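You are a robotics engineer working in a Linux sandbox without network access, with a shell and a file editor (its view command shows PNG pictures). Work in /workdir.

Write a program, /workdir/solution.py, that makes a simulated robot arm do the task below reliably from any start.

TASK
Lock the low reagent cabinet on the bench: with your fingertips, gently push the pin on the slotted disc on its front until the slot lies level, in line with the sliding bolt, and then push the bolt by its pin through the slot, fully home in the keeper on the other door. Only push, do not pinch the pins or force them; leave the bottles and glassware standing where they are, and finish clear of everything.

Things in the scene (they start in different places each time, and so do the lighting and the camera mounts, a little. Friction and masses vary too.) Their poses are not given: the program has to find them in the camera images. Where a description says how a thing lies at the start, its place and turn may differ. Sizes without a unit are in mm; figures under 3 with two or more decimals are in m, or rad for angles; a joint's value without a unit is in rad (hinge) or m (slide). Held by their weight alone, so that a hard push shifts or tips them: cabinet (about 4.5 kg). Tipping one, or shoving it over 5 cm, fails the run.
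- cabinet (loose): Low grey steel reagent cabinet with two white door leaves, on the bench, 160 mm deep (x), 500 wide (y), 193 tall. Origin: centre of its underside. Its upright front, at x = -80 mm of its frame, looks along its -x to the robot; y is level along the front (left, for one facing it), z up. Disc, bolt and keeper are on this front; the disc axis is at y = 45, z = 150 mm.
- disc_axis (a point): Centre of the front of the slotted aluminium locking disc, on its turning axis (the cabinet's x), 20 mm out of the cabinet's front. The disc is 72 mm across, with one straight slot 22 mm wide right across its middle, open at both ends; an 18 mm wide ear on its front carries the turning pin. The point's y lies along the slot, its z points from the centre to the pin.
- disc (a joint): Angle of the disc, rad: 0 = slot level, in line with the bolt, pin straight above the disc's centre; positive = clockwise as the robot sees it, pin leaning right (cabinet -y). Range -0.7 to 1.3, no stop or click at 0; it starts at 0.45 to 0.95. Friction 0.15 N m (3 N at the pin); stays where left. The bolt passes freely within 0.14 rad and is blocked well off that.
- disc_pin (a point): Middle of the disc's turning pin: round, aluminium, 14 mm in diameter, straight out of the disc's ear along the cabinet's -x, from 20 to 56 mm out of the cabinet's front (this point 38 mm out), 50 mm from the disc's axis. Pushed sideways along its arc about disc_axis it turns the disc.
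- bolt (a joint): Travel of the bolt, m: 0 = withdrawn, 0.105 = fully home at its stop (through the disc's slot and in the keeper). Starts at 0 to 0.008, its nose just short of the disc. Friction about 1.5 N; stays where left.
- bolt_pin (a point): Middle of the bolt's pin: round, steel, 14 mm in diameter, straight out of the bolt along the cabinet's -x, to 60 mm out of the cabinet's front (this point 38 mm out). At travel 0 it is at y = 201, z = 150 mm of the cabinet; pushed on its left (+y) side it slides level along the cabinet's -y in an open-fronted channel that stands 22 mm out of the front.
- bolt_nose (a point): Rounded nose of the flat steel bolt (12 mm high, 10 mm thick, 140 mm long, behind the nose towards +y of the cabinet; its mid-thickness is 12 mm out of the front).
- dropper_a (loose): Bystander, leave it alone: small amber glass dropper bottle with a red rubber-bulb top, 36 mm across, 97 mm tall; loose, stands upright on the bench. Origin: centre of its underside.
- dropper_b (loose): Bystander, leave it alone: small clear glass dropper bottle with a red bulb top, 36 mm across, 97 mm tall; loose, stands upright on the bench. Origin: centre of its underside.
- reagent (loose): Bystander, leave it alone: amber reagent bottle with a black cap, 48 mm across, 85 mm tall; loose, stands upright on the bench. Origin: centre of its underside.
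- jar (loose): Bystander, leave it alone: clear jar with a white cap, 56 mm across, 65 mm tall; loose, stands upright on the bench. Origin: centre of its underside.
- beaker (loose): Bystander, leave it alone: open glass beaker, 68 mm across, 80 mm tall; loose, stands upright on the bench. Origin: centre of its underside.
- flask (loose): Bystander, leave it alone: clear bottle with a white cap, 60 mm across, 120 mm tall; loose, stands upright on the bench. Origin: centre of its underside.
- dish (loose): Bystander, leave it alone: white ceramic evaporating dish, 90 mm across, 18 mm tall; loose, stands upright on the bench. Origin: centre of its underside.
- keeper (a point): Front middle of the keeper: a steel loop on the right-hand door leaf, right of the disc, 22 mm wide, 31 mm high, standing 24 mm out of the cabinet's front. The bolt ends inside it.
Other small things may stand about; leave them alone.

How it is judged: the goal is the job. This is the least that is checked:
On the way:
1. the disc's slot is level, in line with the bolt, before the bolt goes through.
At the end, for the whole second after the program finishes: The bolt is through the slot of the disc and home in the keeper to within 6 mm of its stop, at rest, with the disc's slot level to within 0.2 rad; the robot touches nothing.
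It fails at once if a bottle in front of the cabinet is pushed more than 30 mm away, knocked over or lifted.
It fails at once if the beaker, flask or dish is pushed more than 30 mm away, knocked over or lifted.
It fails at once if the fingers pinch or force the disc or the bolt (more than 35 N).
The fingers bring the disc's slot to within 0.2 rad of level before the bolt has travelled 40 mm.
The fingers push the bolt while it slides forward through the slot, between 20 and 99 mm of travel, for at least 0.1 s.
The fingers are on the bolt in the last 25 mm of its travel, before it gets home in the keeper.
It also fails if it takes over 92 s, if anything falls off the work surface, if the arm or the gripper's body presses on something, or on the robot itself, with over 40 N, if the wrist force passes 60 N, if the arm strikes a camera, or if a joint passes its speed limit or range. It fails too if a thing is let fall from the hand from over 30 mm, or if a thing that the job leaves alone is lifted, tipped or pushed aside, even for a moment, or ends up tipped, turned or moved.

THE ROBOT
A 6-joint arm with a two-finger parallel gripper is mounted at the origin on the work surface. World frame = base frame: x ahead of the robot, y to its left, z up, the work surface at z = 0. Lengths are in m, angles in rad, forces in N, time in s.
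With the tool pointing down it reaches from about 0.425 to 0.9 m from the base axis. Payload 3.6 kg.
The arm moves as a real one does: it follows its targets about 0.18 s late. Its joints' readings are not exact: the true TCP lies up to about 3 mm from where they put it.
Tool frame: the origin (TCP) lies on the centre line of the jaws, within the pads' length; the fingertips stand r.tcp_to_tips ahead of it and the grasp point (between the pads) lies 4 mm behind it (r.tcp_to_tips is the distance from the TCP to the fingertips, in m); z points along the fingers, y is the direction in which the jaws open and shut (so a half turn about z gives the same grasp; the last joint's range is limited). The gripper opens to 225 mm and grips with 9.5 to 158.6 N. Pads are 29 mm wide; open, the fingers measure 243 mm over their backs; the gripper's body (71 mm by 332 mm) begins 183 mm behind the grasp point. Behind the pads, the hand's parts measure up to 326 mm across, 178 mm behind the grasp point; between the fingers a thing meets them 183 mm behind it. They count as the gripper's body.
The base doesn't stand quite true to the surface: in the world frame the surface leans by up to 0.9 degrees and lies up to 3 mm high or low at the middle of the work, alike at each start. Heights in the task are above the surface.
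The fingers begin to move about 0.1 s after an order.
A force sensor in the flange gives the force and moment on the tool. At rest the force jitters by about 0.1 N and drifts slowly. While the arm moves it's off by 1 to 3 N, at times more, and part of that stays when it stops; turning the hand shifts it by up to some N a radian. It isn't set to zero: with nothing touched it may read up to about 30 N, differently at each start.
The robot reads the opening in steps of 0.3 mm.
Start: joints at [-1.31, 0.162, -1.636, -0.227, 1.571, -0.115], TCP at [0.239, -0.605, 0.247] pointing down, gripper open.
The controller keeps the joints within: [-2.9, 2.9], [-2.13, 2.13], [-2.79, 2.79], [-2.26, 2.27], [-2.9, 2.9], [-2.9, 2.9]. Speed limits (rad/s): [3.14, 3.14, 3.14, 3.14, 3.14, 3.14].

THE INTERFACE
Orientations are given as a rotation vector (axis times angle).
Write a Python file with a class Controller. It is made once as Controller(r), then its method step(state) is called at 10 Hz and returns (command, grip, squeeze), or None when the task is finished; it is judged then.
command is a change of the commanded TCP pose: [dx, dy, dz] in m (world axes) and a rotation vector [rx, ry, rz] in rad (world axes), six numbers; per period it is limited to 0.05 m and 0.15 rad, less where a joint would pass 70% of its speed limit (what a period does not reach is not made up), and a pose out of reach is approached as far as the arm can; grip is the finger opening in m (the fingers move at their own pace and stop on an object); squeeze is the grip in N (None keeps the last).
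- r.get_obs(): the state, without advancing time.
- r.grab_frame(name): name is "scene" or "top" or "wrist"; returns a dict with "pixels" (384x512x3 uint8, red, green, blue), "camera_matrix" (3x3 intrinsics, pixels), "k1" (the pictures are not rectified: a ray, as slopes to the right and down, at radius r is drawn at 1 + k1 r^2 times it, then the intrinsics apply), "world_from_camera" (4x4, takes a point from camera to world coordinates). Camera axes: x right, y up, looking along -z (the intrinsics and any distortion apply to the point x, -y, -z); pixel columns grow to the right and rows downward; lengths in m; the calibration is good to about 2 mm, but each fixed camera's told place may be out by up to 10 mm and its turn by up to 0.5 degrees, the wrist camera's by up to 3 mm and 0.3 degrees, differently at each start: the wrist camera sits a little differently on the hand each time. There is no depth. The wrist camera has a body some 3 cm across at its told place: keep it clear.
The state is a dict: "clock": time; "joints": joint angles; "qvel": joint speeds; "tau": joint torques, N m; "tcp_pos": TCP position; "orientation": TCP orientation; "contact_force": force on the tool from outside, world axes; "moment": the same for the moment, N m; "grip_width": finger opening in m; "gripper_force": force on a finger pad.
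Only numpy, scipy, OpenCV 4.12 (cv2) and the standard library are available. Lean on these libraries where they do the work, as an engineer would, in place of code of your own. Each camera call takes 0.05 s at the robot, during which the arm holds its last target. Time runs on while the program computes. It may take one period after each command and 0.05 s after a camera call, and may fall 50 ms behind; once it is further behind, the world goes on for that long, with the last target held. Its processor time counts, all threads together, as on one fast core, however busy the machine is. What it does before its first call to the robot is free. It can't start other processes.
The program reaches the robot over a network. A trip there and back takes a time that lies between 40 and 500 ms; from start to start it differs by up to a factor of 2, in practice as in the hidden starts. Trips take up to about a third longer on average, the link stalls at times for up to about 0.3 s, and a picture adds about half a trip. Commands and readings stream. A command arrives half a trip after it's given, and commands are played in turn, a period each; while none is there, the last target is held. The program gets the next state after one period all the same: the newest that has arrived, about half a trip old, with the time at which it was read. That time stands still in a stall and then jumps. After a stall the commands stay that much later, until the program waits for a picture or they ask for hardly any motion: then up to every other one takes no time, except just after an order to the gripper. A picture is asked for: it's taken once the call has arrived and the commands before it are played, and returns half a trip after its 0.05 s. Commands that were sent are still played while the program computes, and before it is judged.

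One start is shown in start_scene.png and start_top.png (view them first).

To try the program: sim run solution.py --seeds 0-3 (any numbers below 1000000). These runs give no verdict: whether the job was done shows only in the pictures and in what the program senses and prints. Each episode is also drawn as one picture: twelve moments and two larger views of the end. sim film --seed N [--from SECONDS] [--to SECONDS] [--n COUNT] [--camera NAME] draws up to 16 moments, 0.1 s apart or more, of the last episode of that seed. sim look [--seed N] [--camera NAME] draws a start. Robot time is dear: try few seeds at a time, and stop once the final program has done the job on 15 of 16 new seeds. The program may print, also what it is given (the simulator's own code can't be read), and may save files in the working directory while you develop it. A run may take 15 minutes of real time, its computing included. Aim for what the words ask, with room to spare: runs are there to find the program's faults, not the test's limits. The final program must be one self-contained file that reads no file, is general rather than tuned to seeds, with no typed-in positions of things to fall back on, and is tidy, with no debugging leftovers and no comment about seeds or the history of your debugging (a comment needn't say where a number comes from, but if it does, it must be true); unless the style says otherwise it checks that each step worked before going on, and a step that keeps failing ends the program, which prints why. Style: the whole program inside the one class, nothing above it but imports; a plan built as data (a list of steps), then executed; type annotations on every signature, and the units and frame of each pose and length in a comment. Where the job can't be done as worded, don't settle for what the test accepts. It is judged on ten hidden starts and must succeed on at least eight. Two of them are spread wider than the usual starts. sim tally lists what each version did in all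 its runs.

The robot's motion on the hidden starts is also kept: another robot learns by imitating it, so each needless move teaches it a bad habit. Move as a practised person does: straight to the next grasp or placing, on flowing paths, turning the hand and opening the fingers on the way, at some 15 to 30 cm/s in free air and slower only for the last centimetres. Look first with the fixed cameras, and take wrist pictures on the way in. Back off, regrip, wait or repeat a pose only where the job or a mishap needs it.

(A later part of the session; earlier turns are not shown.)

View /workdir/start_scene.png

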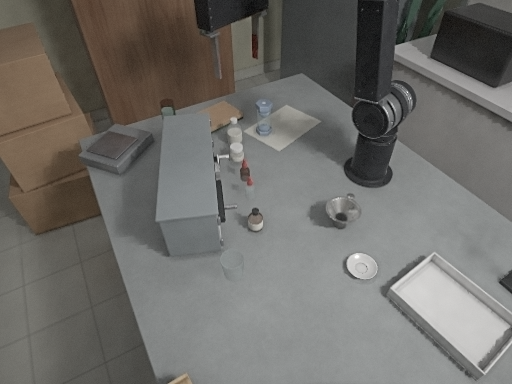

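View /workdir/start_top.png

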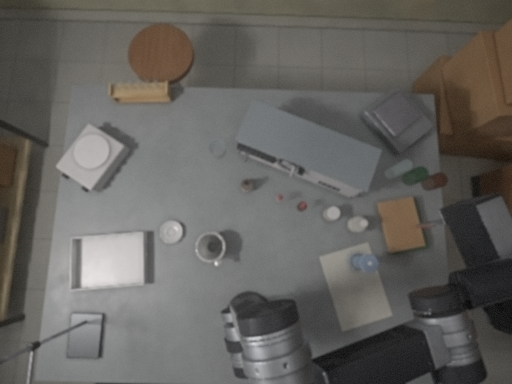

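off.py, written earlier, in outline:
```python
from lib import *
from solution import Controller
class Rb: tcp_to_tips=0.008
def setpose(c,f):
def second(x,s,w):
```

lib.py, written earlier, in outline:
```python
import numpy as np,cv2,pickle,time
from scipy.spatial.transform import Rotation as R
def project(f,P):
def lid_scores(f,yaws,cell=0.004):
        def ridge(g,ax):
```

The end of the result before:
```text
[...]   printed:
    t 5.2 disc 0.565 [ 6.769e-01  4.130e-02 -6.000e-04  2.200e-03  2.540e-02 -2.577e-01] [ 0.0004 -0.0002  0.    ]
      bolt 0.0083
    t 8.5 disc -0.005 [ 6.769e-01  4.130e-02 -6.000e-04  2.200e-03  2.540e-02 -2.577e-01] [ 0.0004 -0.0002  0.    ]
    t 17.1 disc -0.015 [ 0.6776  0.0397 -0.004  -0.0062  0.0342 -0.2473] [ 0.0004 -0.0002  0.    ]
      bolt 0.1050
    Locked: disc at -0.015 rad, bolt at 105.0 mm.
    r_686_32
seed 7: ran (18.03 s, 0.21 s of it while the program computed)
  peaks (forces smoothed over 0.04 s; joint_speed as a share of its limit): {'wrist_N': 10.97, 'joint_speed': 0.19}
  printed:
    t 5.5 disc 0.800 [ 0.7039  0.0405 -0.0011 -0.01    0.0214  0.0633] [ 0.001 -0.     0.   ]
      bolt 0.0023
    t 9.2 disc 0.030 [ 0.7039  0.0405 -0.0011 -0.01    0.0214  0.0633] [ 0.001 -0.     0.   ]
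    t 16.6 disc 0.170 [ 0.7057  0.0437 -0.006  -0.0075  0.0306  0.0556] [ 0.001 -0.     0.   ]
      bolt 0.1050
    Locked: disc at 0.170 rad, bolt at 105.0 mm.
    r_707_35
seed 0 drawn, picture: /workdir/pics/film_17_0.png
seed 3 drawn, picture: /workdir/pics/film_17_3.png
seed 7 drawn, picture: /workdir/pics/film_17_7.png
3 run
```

```bash
cd /workdir; cat > rv.py <<'E'
from off import *
import sys
rows=[];res={}
for n in sys.argv[1:]:
    log,fr=pickle.load(open(f'data/{n}.pkl','rb'));c=Controller(Rb);W=[f for f in fr if f['name']=='wrist'];row=[]
    for k,w in enumerate(W):
        f=w['f'];setpose(c,f)
        if k==0: c.pose=w['pose'];c.camera_shift=c.measure_camera_shift(f);c.pose=c.fit_cabinet(f,c.search_front(f))
        if k==len(W)-1: c.pose=c.fit_cabinet(f,c.pose)
        c.disc_angle=c.measure_disc(f)
        try:c.bolt_travel=c.measure_bolt(f)
        except c.Mishap: pass
        print(n,k,c.pose,'%.2f'%c.q,np.array([c.disc_angle,*second(*c.ds,.06),c.bolt_travel,*second(*c.bs,.003)]))
        if k in(0,1,len(W)-1):
            u,v=c.cabinet_pixels(f,c.pose,np.array([-.11,.075,.16])).astype(int);u=max(u-105,0)+105
            row.append(over(c,f,sc=4,box=(u-(70 if k<len(W)-1 else 70),u+100,v-55,v+55)))
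        if k in(0,len(W)-1):
            p,nn,e,fo,ids=c.dbg;r=((e-c.cabinet_pixels(f,c.pose,p))*nn).sum(1)
            for i in set(ids):
                if (fo&(ids==i)).any():res.setdefault(i,[]).append(round(float(np.median(r[fo&(ids==i)])),1))
    rows.append(np.hstack(row))
for k in sorted(res):print(k,res[k])
cv2.imwrite('pics/w.png',np.vstack(rows))
E
python rv.py r_642_27 r_686_32 r_707_35
cat > fl.py <<'E'
from lib import *
import sys
log,fr=pickle.load(open(f'data/{sys.argv[1]}.pkl','rb'))
for st,p,tip,pose in log[int(sys.argv[2]):]:
    C=R.from_rotvec(log[-2][3][3:]).inv();o=log[-2][3][:3]
    print('%.2f'%st['clock'],(tip*1000).round(1),(C.apply(st['tcp_pos']+R.from_rotvec(st['orientation']).apply([0,0,.008])-o)*1000).round(1),C.apply(st['contact_force']-log[int(sys.argv[2])][0]['contact_force']).round(1),round(st['grip_width'],4))
E
python fl.py r_686_32 33
```

View /workdir/pics/w.png

View /workdir/pics/film_17_7.png

```text
r_642_27 0 [ 0.6364  0.029   0.0002  0.0017 -0.0099 -0.3095] 0.63 [0.55   0.4541 0.2559 0.007  0.6527 0.2797]
r_642_27 1 [ 0.6364  0.029   0.0002  0.0017 -0.0099 -0.3095] 0.63 [0.185  0.3618 0.3432 0.0055 0.5785 0.2422]
r_642_27 2 [ 0.6364  0.029   0.0002  0.0017 -0.0099 -0.3095] 0.63 [-0.01    0.4626  0.4106  0.0053  0.595   0.2228]
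r_642_27 3 [ 0.64    0.0261 -0.0015 -0.0124 -0.0065 -0.2985] 0.79 [0.03   0.4668 0.257  0.1065 0.5667 0.2175]
r_686_32 0 [ 0.6769  0.0411 -0.0006  0.0022  0.0248 -0.2576] 0.56 [0.565  0.763  0.5728 0.008  0.7131 0.418 ]
r_686_32 1 [ 0.6769  0.0411 -0.0006  0.0022  0.0248 -0.2576] 0.56 [-0.005   0.6046  0.4473  0.0075  0.7345  0.394 ]
r_686_32 2 [ 0.6775  0.0396 -0.004  -0.0063  0.0341 -0.2473] 0.60 [-0.015   0.7634  0.486   0.105   0.6129  0.3661]
r_707_35 0 [ 0.7033  0.0388  0.0009 -0.0192  0.0277  0.0643] 0.62 [0.805  0.7057 0.4523 0.0033 0.6899 0.4462]
r_707_35 1 [ 0.7033  0.0388  0.0009 -0.0192  0.0277  0.0643] 0.62 [ 0.035   0.5322  0.3951 -0.003   0.4881  0.3803]
r_707_35 2 [ 0.7056  0.0432 -0.0057 -0.0105  0.0305  0.055 ] 0.55 [0.175  0.631  0.4363 0.1053 0.3122 0.2701]
C-01 [-0.3, 0.0, 0.1, -0.0, 0.0, -0.1]
C-11 [0.3, 0.2, -0.1, -0.3, -0.0, 0.4]
C0-0 [-0.6, -0.6, 1.3, 0.1, 0.2, 0.0]
C1-1 [-1.1, -0.4, 0.2, 1.6, 1.7, 2.0]
D0-0 [-0.1, 0.5, 0.2, 0.3, -0.1, -0.1]
K-01 [-0.6, 0.2, -0.2, -0.1, -0.4, 0.2]
K-10 [-0.5, -0.0, 0.7]
K-11 [-0.5, -1.2, -1.0]
K0-0 [-1.8, -0.3, -0.1, 0.9, -1.3]
K00- [-0.6, 0.3, -0.4]
K1-1 [-0.1, -1.7, -0.2, -0.5, 0.3, -0.1]
K11- [-0.5, -0.8, 0.9]
L-01 [0.2, 0.1]
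L-11 [-0.8, -0.4, 0.0, 1.5, 0.4, -0.6]
4.25 [-175.2  -21.   240. ] [-179.3  -97.1  237.6] [0. 0. 0.] 0.0006
4.36 [-175.   -20.1  240. ] [-178.6  -75.1  234.6] [-0.8 -0.8 -1.8] 0.0006
4.44 [-175.  -20.  240.] [-177.3  -61.2  234.2] [-1.7  1.   0.1] 0.0006
4.54 [-175.  -20.  240.] [-175.4  -48.4  234.5] [-2.3  1.8 -1. ] 0.0006
4.64 [-175.  -20.  240.] [-172.9  -39.9  235.5] [-1.9  1.5 -0.1] 0.0006
4.73 [-168.2  -29.6  236.1] [-171.1  -35.   236.1] [-1.   0.9 -0.6] 0.0006
5.40 [-164.5  -27.2  232.7] [-168.8  -30.   236.8] [-1.2 -0.2 -0.5] 0.0006
5.53 [-156.2  -21.9  225.2] [-168.7  -30.   236.8] [-1.2  0.  -0.6] 0.0006
5.64 [-145.6  -15.2  215.1] [-168.8  -29.9  236.8] [-1.  -0.2 -0.7] 0.0006
5.74 [-137.1  -10.2  205.7] [-168.6  -29.9  236.7] [-1.4  0.  -0.2] 0.0006
5.83 [-132.5   -8.1  197.8] [-167.6  -29.3  236. ] [-1.6 -0.6 -0. ] 0.0006
5.95 [-130.2   -7.8  190.8] [-163.5  -26.7  232.5] [-2.2 -0.6  0.9] 0.0006
6.05 [-128.4   -7.7  184.2] [-156.5  -22.2  226.2] [-2.  -0.9  1.3] 0.0006
6.13 [-127.    -6.8  178.8] [-149.6  -17.9  219.3] [-0.8 -1.   0.1] 0.0006
6.23 [-126.2   -4.2  175.9] [-141.7  -13.1  210.5] [-1.6  0.1 -0. ] 0.0006
6.34 [-126.    -0.4  175.5] [-134.5   -9.5  202.7] [-1.4  0.5 -1.9] 0.0006
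6.41 [-126.     3.6  176.8] [-129.8   -7.8  200.4] [0.7 1.6 1.1] 0.0006
6.53 [-126.     7.4  179. ] [-126.4   -6.9  191.9] [-1.8  0.1 -0.1] 0.0006
6.62 [-126.    11.1  181.5] [-126.    -6.4  185. ] [-0.9  0.8 -0.2] 0.0006
6.72 [-126.    15.   183.7] [-125.7   -4.9  179.9] [-0.6  0.1 -1.1] 0.0006
6.83 [-126.    19.   185.6] [-125.8   -1.8  177.2] [-1.1 -0.2 -0.3] 0.0006
6.94 [-126.    23.1  187.2] [-127.4    1.2  175.2] [ 1.1 -5.1  4.8] 0.0006
7.03 [-126.    26.6  188.3] [-126.8    3.2  176.6] [-6.9 -9.   5.5] 0.0006
7.14 [-126.    28.5  188.9] [-126.6    7.5  179. ] [-5.6 -7.5  4.6] 0.0006
7.22 [-126.   29.  189.] [-126.6   11.   180.8] [-3.8 -5.8  3.6] 0.0006
7.29 [-126.   29.  189.] [-126.6   13.8  182.2] [-2.8 -5.5  1.7] 0.0006
7.43 [-126.    28.4  189. ] [-126.8   20.   184.5] [ 0.6 -2.9 -3.2] 0.0006
7.50 [-126.    25.8  189. ] [-126.9   22.8  185.6] [-0.  -2.7 -2.8] 0.0006
7.62 [-126.    24.1  189. ] [-126.6   26.4  187.2] [-1.3 -2.7 -2.8] 0.0006
7.75 [-126.   24.  189.] [-126.2   28.3  188.4] [-1.5 -2.8 -2.7] 0.0006
7.86 [-126.   24.  189.] [-126.    28.8  188.8] [-1.7 -2.8 -2.7] 0.0006
7.96 [-126.   24.  189.] [-126.1   28.7  188.7] [-1.1 -2.8 -2.7] 0.0006
8.04 [-124.1   24.5  191.4] [-126.1   28.7  188.8] [-2.2 -0.9 -2.5] 0.0006
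8.62 [-124.7   24.5  194.6] [-124.8   24.1  190.1] [-1.   0.5 -0.6] 0.0006
8.73 [-126.2   24.5  201.7] [-125.3   24.1  189.7] [-1.1  0.4 -0.7] 0.0006
8.82 [-128.1   24.6  211.4] [-125.5   24.   189.5] [-0.9  0.4 -0.7] 0.0006
8.90 [-130.1   26.2  220.8] [-125.6   24.1  189.6] [-0.9  0.3 -0.7] 0.0006
9.02 [-131.5   33.   227.2] [-126.9   23.6  189.5] [-0.2  0.5 -0.7] 0.0006
9.12 [-132.3   46.6  229.7] [-129.9   22.6  189.3] [-0.8 -0.2 -3.4] 0.0006
9.20 [-132.6   64.   230. ] [-130.8   22.4  193.9] [-1.   0.1 -1.9] 0.0006
9.30 [-133.   82.  230.] [-130.8   22.5  203.7] [-1.  -0.6  0.5] 0.0006
9.42 [-133.3  100.   230. ] [-131.9   24.1  214. ] [-2.2 -0.9 -0.1] 0.0006
9.52 [-133.6  117.9  229.7] [-133.    30.2  220.8] [ 0.1 -2.1  0.3] 0.0006
9.62 [-133.8  135.   227.3] [-133.9   41.3  227.4] [-2.2 -2.1  1.6] 0.0006
9.69 [-134.   150.7  220.6] [-133.8   51.5  230.4] [-1.  -2.3  1.9] 0.0006
9.77 [-134.   165.1  210.5] [-134.3   63.5  230.6] [-0.9 -0.1  0.9] 0.0006
9.93 [-134.   179.1  199.2] [-135.2   91.1  229.9] [ 0.1 -0.4  0.7] 0.0006
10.02 [-134.   193.   187.8] [-135.5  107.3  229.6] [-1.8  0.5 -1. ] 0.0006
10.12 [-133.8  205.9  176.9] [-136.1  125.6  226.6] [-1.8  1.   1. ] 0.0006
10.23 [-133.2  214.7  167.2] [-137.6  142.2  218.8] [-0.6 -1.5 -0. ] 0.0006
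10.33 [-131.8  218.2  159.3] [-137.1  157.6  210.8] [-1.4 -1.4  0.9] 0.0006
10.43 [-130.1  218.7  152.4] [-137.3  169.9  201.8] [-2.4 -1.5 -1. ] 0.0006
10.49 [-128.3  218.6  145.8] [-137.2  178.6  195.2] [-2.8 -0.7  0.8] 0.0006
10.61 [-126.9  217.7  140.5] [-137.2  193.7  182.9] [-0.9 -0.7 -0.9] 0.0006
10.71 [-126.2  215.   137.7] [-136.9  204.8  172.6] [-0.3  1.6 -1.3] 0.0006
10.80 [-126.  211.  137.] [-135.5  212.   164.9] [-2.3  1.2 -1.3] 0.0006
10.90 [-126.   206.5  137. ] [-132.3  217.2  159.5] [-1.8 -0.  -1. ] 0.0006
11.00 [-126.  202.  137.] [-128.9  219.9  154.7] [0.4 0.6 0.8] 0.0006
11.08 [-126.   197.5  137. ] [-128.8  219.9  148.3] [-0.9  1.1 -1.5] 0.0006
11.22 [-126.  193.  137.] [-129.3  218.3  140.4] [-1.4  0.9 -0.2] 0.0006
11.30 [-126.   188.5  137. ] [-128.9  215.3  137.9] [-1.6  0.1 -0.6] 0.0006
11.39 [-126.  184.  137.] [-128.4  210.8  135.1] [-1.   0.4 -0.2] 0.0006
11.53 [-126.   179.5  137. ] [-128.2  203.9  132. ] [-1.4  2.2  0.9] 0.0006
11.62 [-126.  175.  137.] [-128.2  199.8  132.3] [-0.2  2.2 -2.2] 0.0006
11.72 [-126.   170.5  137. ] [-128.2  195.   133.2] [-1.1  2.5 -2.1] 0.0006
11.80 [-126.  166.  137.] [-128.2  191.8  133.9] [-1.8  2.2 -2.4] 0.0006
11.90 [-126.   161.5  137. ] [-128.   187.4  134.6] [-0.7  2.4 -1.5] 0.0006
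12.00 [-126.  157.  137.] [-128.   182.9  134.9] [-1.   2.7 -2.2] 0.0006
12.12 [-126.   152.5  137. ] [-127.9  177.7  135.1] [-1.1  2.6 -1.4] 0.0006
12.22 [-126.  148.  137.] [-127.9  172.9  135.2] [-1.8  1.9 -1.4] 0.0006
12.28 [-126.   143.5  137. ] [-128.   170.3  135.2] [-1.8  2.2 -1.2] 0.0006
12.39 [-126.  139.  137.] [-128.   165.4  135.2] [-1.6  2.8 -1.6] 0.0006
12.51 [-126.   134.5  137. ] [-128.   160.2  135.3] [-1.8  2.4 -1.9] 0.0006
12.62 [-126.  130.  137.] [-128.   154.9  135.3] [-1.5  1.7 -2.1] 0.0006
12.72 [-126.   125.5  137. ] [-128.   150.5  135.3] [-1.7  3.  -1.7] 0.0006
12.82 [-126.   121.1  137. ] [-128.   146.3  135.3] [-2.3  2.  -1.9] 0.0006
12.93 [-126.   117.5  137. ] [-128.   141.5  135.3] [-1.3  2.7 -2.4] 0.0006
12.99 [-126.   115.5  137. ] [-128.   138.4  135.2] [-1.9  2.6 -1.8] 0.0006
13.07 [-126.  115.  137.] [-128.   135.1  135.3] [-2.1  2.2 -1.6] 0.0006
13.21 [-126.  115.  137.] [-128.   128.7  135.3] [-2.9  2.5 -1.6] 0.0006
13.33 [-126.   114.6  137. ] [-127.9  123.2  135.3] [-2.7  1.6 -0.9] 0.0006
13.43 [-126.   114.2  137. ] [-127.9  119.4  135.3] [-1.8  1.5 -1.3] 0.0006
13.52 [-126.   113.8  137. ] [-127.9  117.   135.3] [-2.1  1.3 -1.8] 0.0006
13.62 [-126.   113.4  137. ] [-127.9  115.4  135.3] [-1.9  1.4 -1.8] 0.0006
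13.72 [-126.  113.  137.] [-127.9  114.8  135.3] [-2.2  1.9 -1.6] 0.0006
13.82 [-126.   112.6  137. ] [-128.   114.4  135.3] [-1.9  1.7 -1.3] 0.0006
13.93 [-126.   112.2  137. ] [-127.9  114.   135.3] [-2.   2.2 -1.6] 0.0006
14.03 [-126.   111.8  137. ] [-128.   113.6  135.3] [-2.3  2.1 -1.3] 0.0006
14.12 [-126.   111.4  137. ] [-128.   113.2  135.3] [-2.3  2.3 -1.4] 0.0006
14.21 [-126.  111.  137.] [-127.9  112.8  135.3] [-2.2  2.  -1.4] 0.0006
14.29 [-126.   110.6  137. ] [-127.9  112.5  135.3] [-1.8  2.3 -1.6] 0.0006
14.41 [-126.   110.2  137. ] [-127.9  112.   135.3] [-1.8  2.  -1.5] 0.0006
14.52 [-126.   109.8  137. ] [-128.   111.6  135.3] [-2.1  2.  -1.4] 0.0006
14.62 [-126.   109.4  137. ] [-127.9  111.2  135.3] [-2.1  2.  -1.5] 0.0006
14.67 [-126.  109.  137.] [-128.   111.   135.3] [-2.1  2.1 -1.6] 0.0006
14.82 [-126.   108.6  137. ] [-128.   110.4  135.2] [-2.4  1.9 -1.6] 0.0006
14.93 [-126.   108.2  137. ] [-128.   110.3  135.3] [-1.1  3.9 -2.7] 0.0006
14.93 [-126.   107.8  137. ] [-128.   110.3  135.3] [-1.   4.1 -2.6] 0.0006
14.93 [-126.   108.2  137. ] [-128.   110.3  135.3] [-1.   4.1 -2.6] 0.0006
15.23 [-126.1  110.3  137.2] [-128.3  109.9  135.4] [-0.3  6.8 -3.8] 0.0006
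15.32 [-127.5  114.8  139.9] [-128.3  109.7  135.4] [-0.4  7.3 -3.4] 0.0006
15.43 [-131.8  120.3  148. ] [-128.3  109.6  135.4] [-0.4  7.5 -3.4] 0.0006
15.53 [-138.7  125.5  161.2] [-128.4  109.5  135.4] [-0.7  7.8 -3.3] 0.0006
15.62 [-146.7  130.5  176.4] [-128.5  109.2  135.3] [-1.1  8.  -2.8] 0.0006
15.72 [-154.8  135.4  191.7] [-128.5  109.1  135.3] [-1.3  7.9 -3. ] 0.0006
15.83 [-162.8  140.3  206.8] [-128.5  109.1  135.3] [-1.   7.9 -3. ] 0.0006
15.93 [-169.6  144.5  219.8] [-128.6  109.3  135.4] [ 0.3 -1.3 -0.2] 0.0006
16.02 [-173.7  147.   227.5] [-131.2  111.7  136.9] [-0.5 -1.7 -3.4] 0.0006
16.12 [-174.9  147.7  229.8] [-134.5  116.4  144. ] [-1.4  0.  -2.8] 0.0006
16.22 [-175.   147.8  230. ] [-140.1  122.   155.6] [ 1.1  0.  -0.3] 0.0006
16.31 [-175.   147.8  230. ] [-146.4  126.9  168.3] [-0.4 -0.3  0. ] 0.0006
16.42 [-175.   147.8  230. ] [-154.7  132.5  184.3] [-3.1 -1.3 -0. ] 0.0006
16.52 [-178.3  147.9  231.1] [-162.8  137.7  200.1] [-1.6 -1.  -0.6] 0.0006
```

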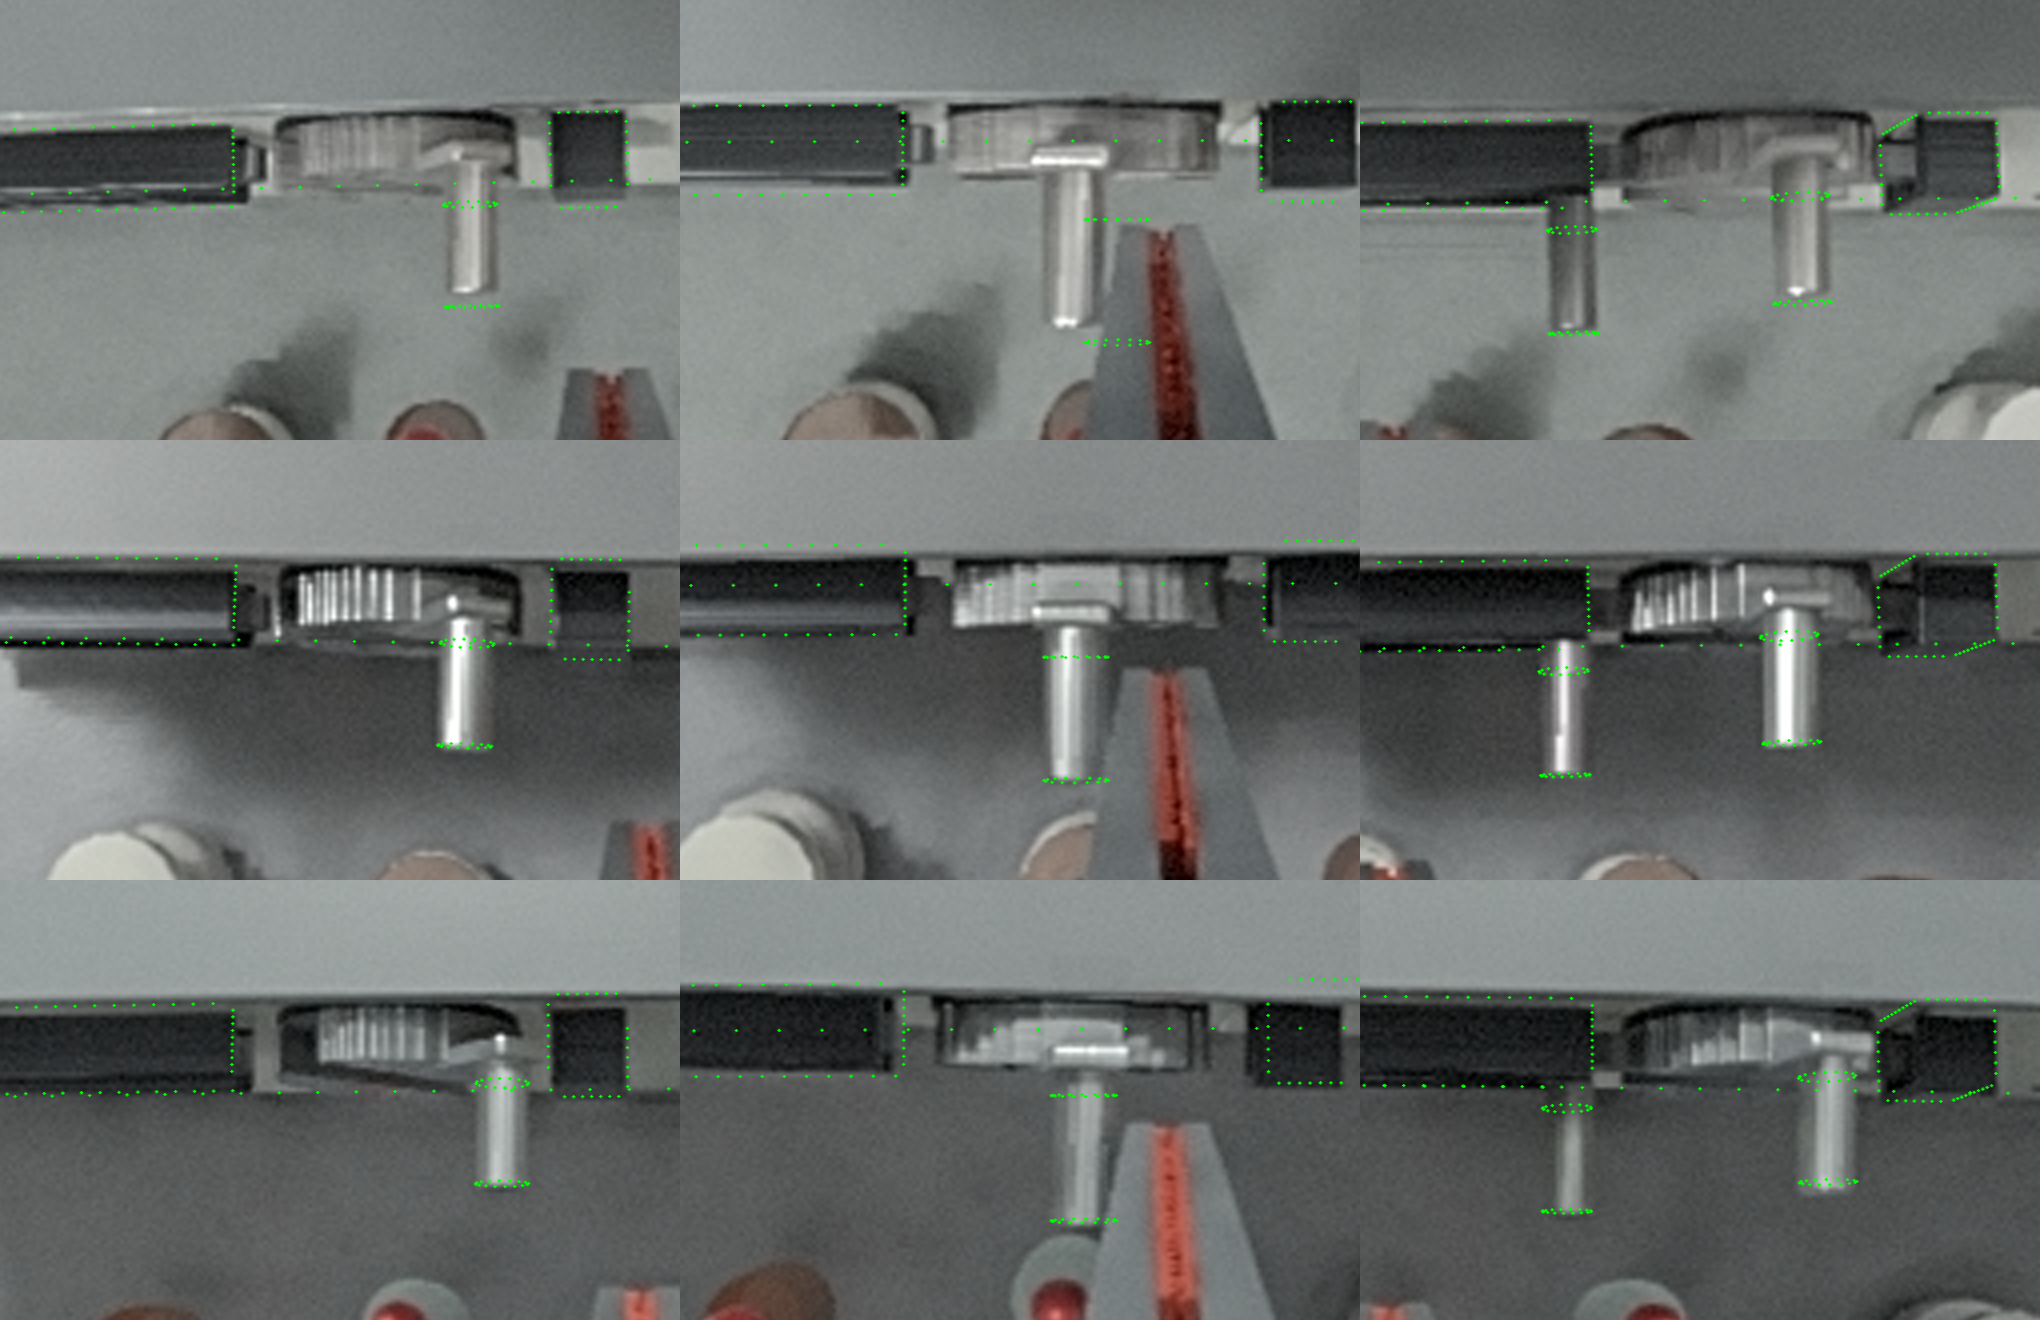

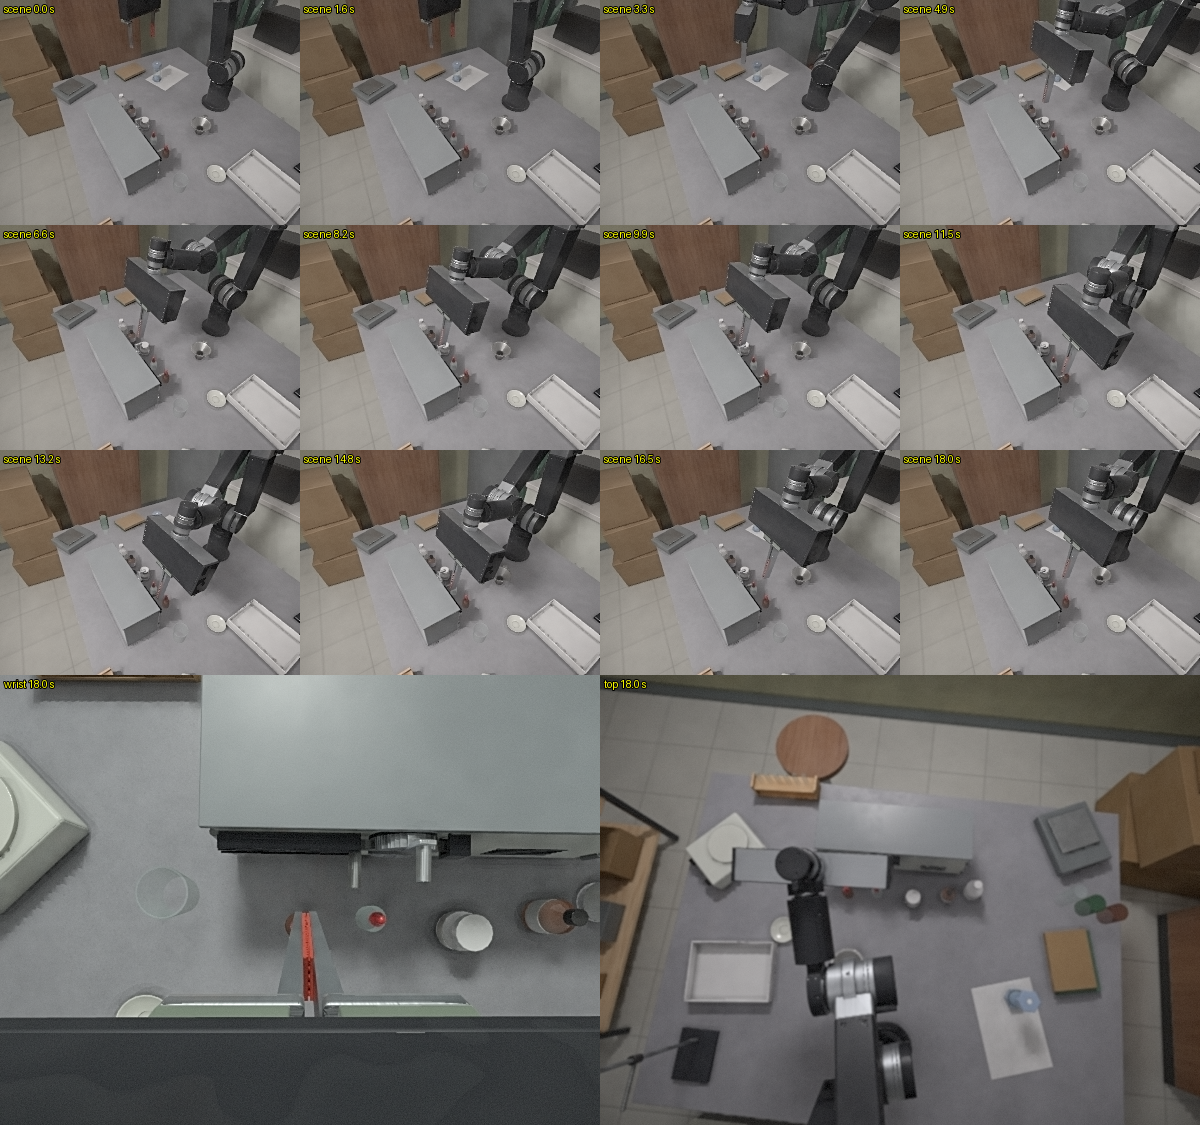

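```bash
cd /workdir; python fl.py r_707_35 30 | head -52; python fl.py r_707_35 30 | tail -42|head -32; cat > t.py <<'E'
from off import *
ims=[]
for n in('r_642_27','r_686_32','r_707_35'):
    log,fr=pickle.load(open(f'data/{n}.pkl','rb'));c=Controller(Rb)
    for w in fr[2:]:
        setpose(c,w['f']);print(n,c.position,log[w['i']+2][0]['tcp_pos']-c.position,c.measure_camera_shift(w['f']))
    ims.append(np.hstack([cv2.resize(w['f']['pixels'][:300,:,::-1],None,fx=2,fy=2,interpolation=cv2.INTER_CUBIC) for w in fr[2:4]]))
cv2.imwrite('pics/w.png',np.vstack(ims))
E
python t.py
```

View /workdir/pics/w.png

```text
4.14 [-178.5  -26.3  240. ] [-247.8 -155.4  237.3] [0. 0. 0.] 0.0006
4.25 [-176.3  -22.4  240. ] [-232.8 -128.8  239.3] [ 2.5  2.1 -2.1] 0.0006
4.38 [-175.3  -20.5  240. ] [-217.2 -100.6  240.3] [ 3.1  3.  -0.7] 0.0006
4.47 [-175.  -20.  240.] [-207.   -81.8  240.6] [ 3.5  3.5 -1.9] 0.0006
4.56 [-175.  -20.  240.] [-198.7  -65.2  240. ] [ 2.1  3.6 -0. ] 0.0006
4.67 [-175.  -20.  240.] [-190.9  -48.3  238.6] [ 1.1  3.  -0.4] 0.0006
4.76 [-175.  -20.  240.] [-187.1  -40.   236.8] [ 1.4  3.7 -1.1] 0.0006
4.86 [-175.9  -27.   236.9] [-183.3  -33.4  235.7] [ 1.2  3.3 -2.3] 0.0006
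5.67 [-172.   -26.1  233. ] [-176.5  -27.2  237.6] [ 1.   2.3 -1.2] 0.0006
5.78 [-163.3  -24.   224.3] [-176.5  -27.2  237.6] [ 0.8  2.3 -1. ] 0.0006
5.88 [-151.7  -21.2  212.6] [-176.5  -27.1  237.6] [ 1.   2.4 -1. ] 0.0006
5.97 [-141.1  -18.7  201.1] [-176.5  -27.2  237.6] [ 0.8  2.2 -1. ] 0.0006
6.05 [-134.4  -17.3  191.7] [-176.3  -27.1  237.4] [ 0.7  2.4 -1. ] 0.0006
6.17 [-131.2  -16.9  184.2] [-174.   -26.7  235.7] [-0.3  2.6 -0. ] 0.0006
6.25 [-129.3  -16.9  177.4] [-170.4  -25.9  232.3] [0.6 3.4 0.2] 0.0006
6.38 [-127.7  -16.5  171.2] [-160.9  -23.5  222.2] [ 0.6  2.1 -0.4] 0.0006
6.48 [-126.5  -14.8  167. ] [-151.2  -21.2  212.2] [1.1 3.2 0.6] 0.0006
6.58 [-126.1  -11.5  165.5] [-142.4  -19.1  201.8] [ 1.7  2.8 -2.1] 0.0006
6.67 [-126.    -7.7  166.2] [-135.1  -18.1  195. ] [ 1.8  2.4 -1.7] 0.0006
6.78 [-126.    -4.2  168.5] [-128.3  -18.   190.4] [2.3 1.4 1.1] 0.0006
6.88 [-126.    -1.1  171.6] [-126.4  -17.5  182.4] [ 1.8  1.6 -1.1] 0.0006
6.94 [-126.     2.1  174.7] [-126.2  -16.9  177.1] [ 0.8  1.4 -0.9] 0.0006
7.04 [-126.     5.6  177.6] [-125.9  -15.3  171.1] [ 0.8  2.6 -1. ] 0.0006
7.11 [-126.     9.2  180.2] [-125.7  -13.6  168.7] [ 1.6  2.2 -1.4] 0.0006
7.26 [-126.    13.   182.6] [-125.7   -8.6  167.3] [ 1.4  2.1 -0.9] 0.0006
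7.34 [-126.    17.   184.7] [-125.9   -7.5  167.4] [ 3.3 -6.8  3.2] 0.0006
7.47 [-126.    21.1  186.4] [-127.6   -3.   166.5] [ 5.2 -5.3 -0.4] 0.0006
7.57 [-126.    25.   187.8] [-128.2    0.3  167.9] [ 3.4 -3.6  0.1] 0.0006
7.64 [-126.    27.7  188.6] [-128.4    3.   169.7] [ 3.8 -3.5 -0.5] 0.0006
7.78 [-126.    28.8  189. ] [-128.2    7.5  173.4] [ 2.8 -4.3  1.4] 0.0006
7.88 [-126.   29.  189.] [-128.    11.5  176.1] [ 1.6 -4.   3.1] 0.0006
7.97 [-126.    28.4  189. ] [-127.9   14.7  178. ] [ 1.3 -4.3  4.5] 0.0006
8.07 [-126.    25.8  189. ] [-127.7   18.5  179.9] [ 1.  -4.   4.3] 0.0006
8.16 [-126.    24.1  189. ] [-127.6   21.8  181.2] [ 1.  -3.4  4.1] 0.0006
8.26 [-126.   24.  189.] [-127.6   24.8  182.3] [ 1.5 -3.4  4.9] 0.0006
8.37 [-126.   24.  189.] [-127.6   26.9  182.8] [ 1.9 -2.5  3.3] 0.0006
8.48 [-126.   24.  189.] [-127.7   27.6  182.9] [ 1.9 -2.2  3.8] 0.0006
8.57 [-126.2   24.2  189.3] [-127.7   27.6  183. ] [ 2.1 -2.5  3.7] 0.0006
9.27 [-126.8   24.2  192.4] [-126.1   24.   188.8] [ 1.3  2.7 -1.7] 0.0006
9.39 [-128.2   24.2  199.6] [-126.   24.  189.] [ 1.1  2.8 -1.4] 0.0006
9.49 [-130.1   24.2  209.3] [-125.9   24.   189.1] [ 1.4  2.7 -1.2] 0.0006
9.57 [-132.    25.2  219. ] [-125.9   24.   189.1] [ 1.3  2.9 -1.6] 0.0006
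9.68 [-133.4   30.7  226.2] [-126.    23.9  189.3] [ 1.3  2.8 -1.5] 0.0006
9.75 [-134.    43.1  229.4] [-126.2   24.   190.1] [ 1.5  2.7 -2.2] 0.0006
9.86 [-134.1   60.   230. ] [-127.    24.   193.6] [ 2.1  3.2 -2.2] 0.0006
9.97 [-134.1   78.   230. ] [-128.3   24.   201.4] [ 1.9  2.2 -2.4] 0.0006
10.07 [-134.   96.  230.] [-129.8   24.1  210.3] [ 0.8  2.8 -2. ] 0.0006
10.14 [-134.  114.  230.] [-130.7   24.2  216. ] [ 1.4  0.2 -1.4] 0.0006
10.21 [-134.   131.6  228.7] [-131.5   26.4  221. ] [ 0.8  0.4 -1.1] 0.0006
10.34 [-134.  148.  224.] [-132.7   39.7  227.6] [ 0.4  0.9 -1.3] 0.0006
10.49 [-134.   162.9  215.2] [-133.4   62.5  231.3] [ 1.8  1.2 -1.3] 0.0006
10.59 [-134.   177.2  204.4] [-133.3   79.7  234.2] [1.7 2.4 1.1] 0.0006
11.86 [-126.   201.3  137. ] [-128.7  224.5  152.8] [ 0.9  2.9 -1. ] 0.0006
11.93 [-126.   196.8  137. ] [-128.1  224.6  150.2] [2.  2.2 0. ] 0.0006
12.06 [-126.   192.3  137. ] [-127.5  224.8  143.8] [ 1.7  2.8 -1.6] 0.0006
12.18 [-126.   187.8  137. ] [-127.   222.6  139.8] [ 1.   3.5 -1.6] 0.0006
12.27 [-126.   183.3  137. ] [-126.3  218.7  138.5] [0.6 4.9 0.6] 0.0006
12.39 [-126.   178.8  137. ] [-126.   212.8  136.5] [1.  5.  0.8] 0.0006
12.48 [-126.   174.3  137. ] [-126.3  208.5  134.6] [1.  4.6 0.2] 0.0006
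12.57 [-126.   169.8  137. ] [-126.5  204.2  134.1] [ 0.7  4.1 -0.8] 0.0006
12.68 [-126.   165.3  137. ] [-126.6  199.4  134.7] [ 1.5  5.2 -2.5] 0.0006
12.79 [-126.   160.8  137. ] [-126.3  194.6  135.8] [ 0.7  4.5 -2.1] 0.0006
12.88 [-126.   156.3  137. ] [-126.   190.5  136.5] [ 0.   5.1 -1.5] 0.0006
12.98 [-126.   151.8  137. ] [-126.   186.   136.9] [ 0.5  5.1 -1.9] 0.0006
13.09 [-126.   147.3  137. ] [-125.9  181.2  137.1] [ 0.2  4.6 -1.5] 0.0006
13.18 [-126.   142.8  137. ] [-125.9  177.1  137.3] [ 0.2  4.9 -2.1] 0.0006
13.28 [-126.   138.3  137. ] [-125.9  172.6  137.3] [ 0.8  4.5 -1.8] 0.0006
13.38 [-126.   133.8  137. ] [-125.8  168.2  137.3] [-0.4  3.8 -2.1] 0.0006
13.48 [-126.   129.3  137. ] [-125.8  163.6  137.4] [ 0.3  4.3 -2. ] 0.0006
13.57 [-126.   124.8  137. ] [-125.8  159.9  137.4] [ 0.   4.2 -1.9] 0.0006
13.64 [-126.   120.5  137. ] [-125.8  156.5  137.4] [-0.4  4.3 -2. ] 0.0006
13.72 [-126.   117.1  137. ] [-125.8  152.8  137.4] [-0.5  4.2 -2.3] 0.0006
13.88 [-126.   115.4  137. ] [-125.8  145.6  137.4] [-0.5  4.9 -1.9] 0.0006
13.98 [-126.  115.  137.] [-125.8  141.1  137.4] [-0.1  4.9 -2. ] 0.0006
14.09 [-126.  115.  137.] [-125.8  136.2  137.4] [-0.3  4.6 -1.4] 0.0006
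14.19 [-126.   114.6  137. ] [-125.8  131.7  137.4] [-0.4  4.2 -0.7] 0.0006
14.25 [-126.   114.2  137. ] [-125.8  129.1  137.3] [-0.5  4.1 -1.4] 0.0006
14.35 [-126.   113.8  137. ] [-125.8  124.7  137.4] [ 0.1  3.9 -1.9] 0.0006
14.49 [-126.   113.4  137. ] [-125.8  119.2  137.4] [-0.8  3.9 -1.8] 0.0006
14.59 [-126.   113.8  137. ] [-125.9  117.7  137.4] [ 0.2  8.7 -1.6] 0.0006
14.69 [-126.1  115.9  137.2] [-126.   117.   137.4] [-0.5  9.  -1.7] 0.0006
14.76 [-127.5  120.4  139.9] [-126.   116.4  137.3] [-0.3  9.3 -1.7] 0.0006
14.88 [-131.8  125.9  148. ] [-126.   115.7  137.4] [-0.5  9.1 -1.3] 0.0006
14.98 [-138.7  131.1  161.2] [-126.   115.2  137.4] [-0.5  8.3 -1.5] 0.0006
r_642_27 [0.4685 0.0659 0.2481] [0.0003 0.0002 0.0001] [0.0001 0.003  0.    ]
r_642_27 [0.5221 0.0925 0.1965] [-0.001  -0.0018  0.0003] [0.0002 0.0036 0.    ]
r_642_27 [0.5191 0.0924 0.1938] [ 0.0004 -0.0012  0.0016] [0.     0.0048 0.    ]
Traceback (most recent call last):
  File "/workdir/t.py", line 6, in <module>
    setpose(c,w['f']);print(n,c.position,log[w['i']+2][0]['tcp_pos']-c.position,c.measure_camera_shift(w['f']))
                                         ~~~^^^^^^^^^^
IndexError: list index out of range
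```

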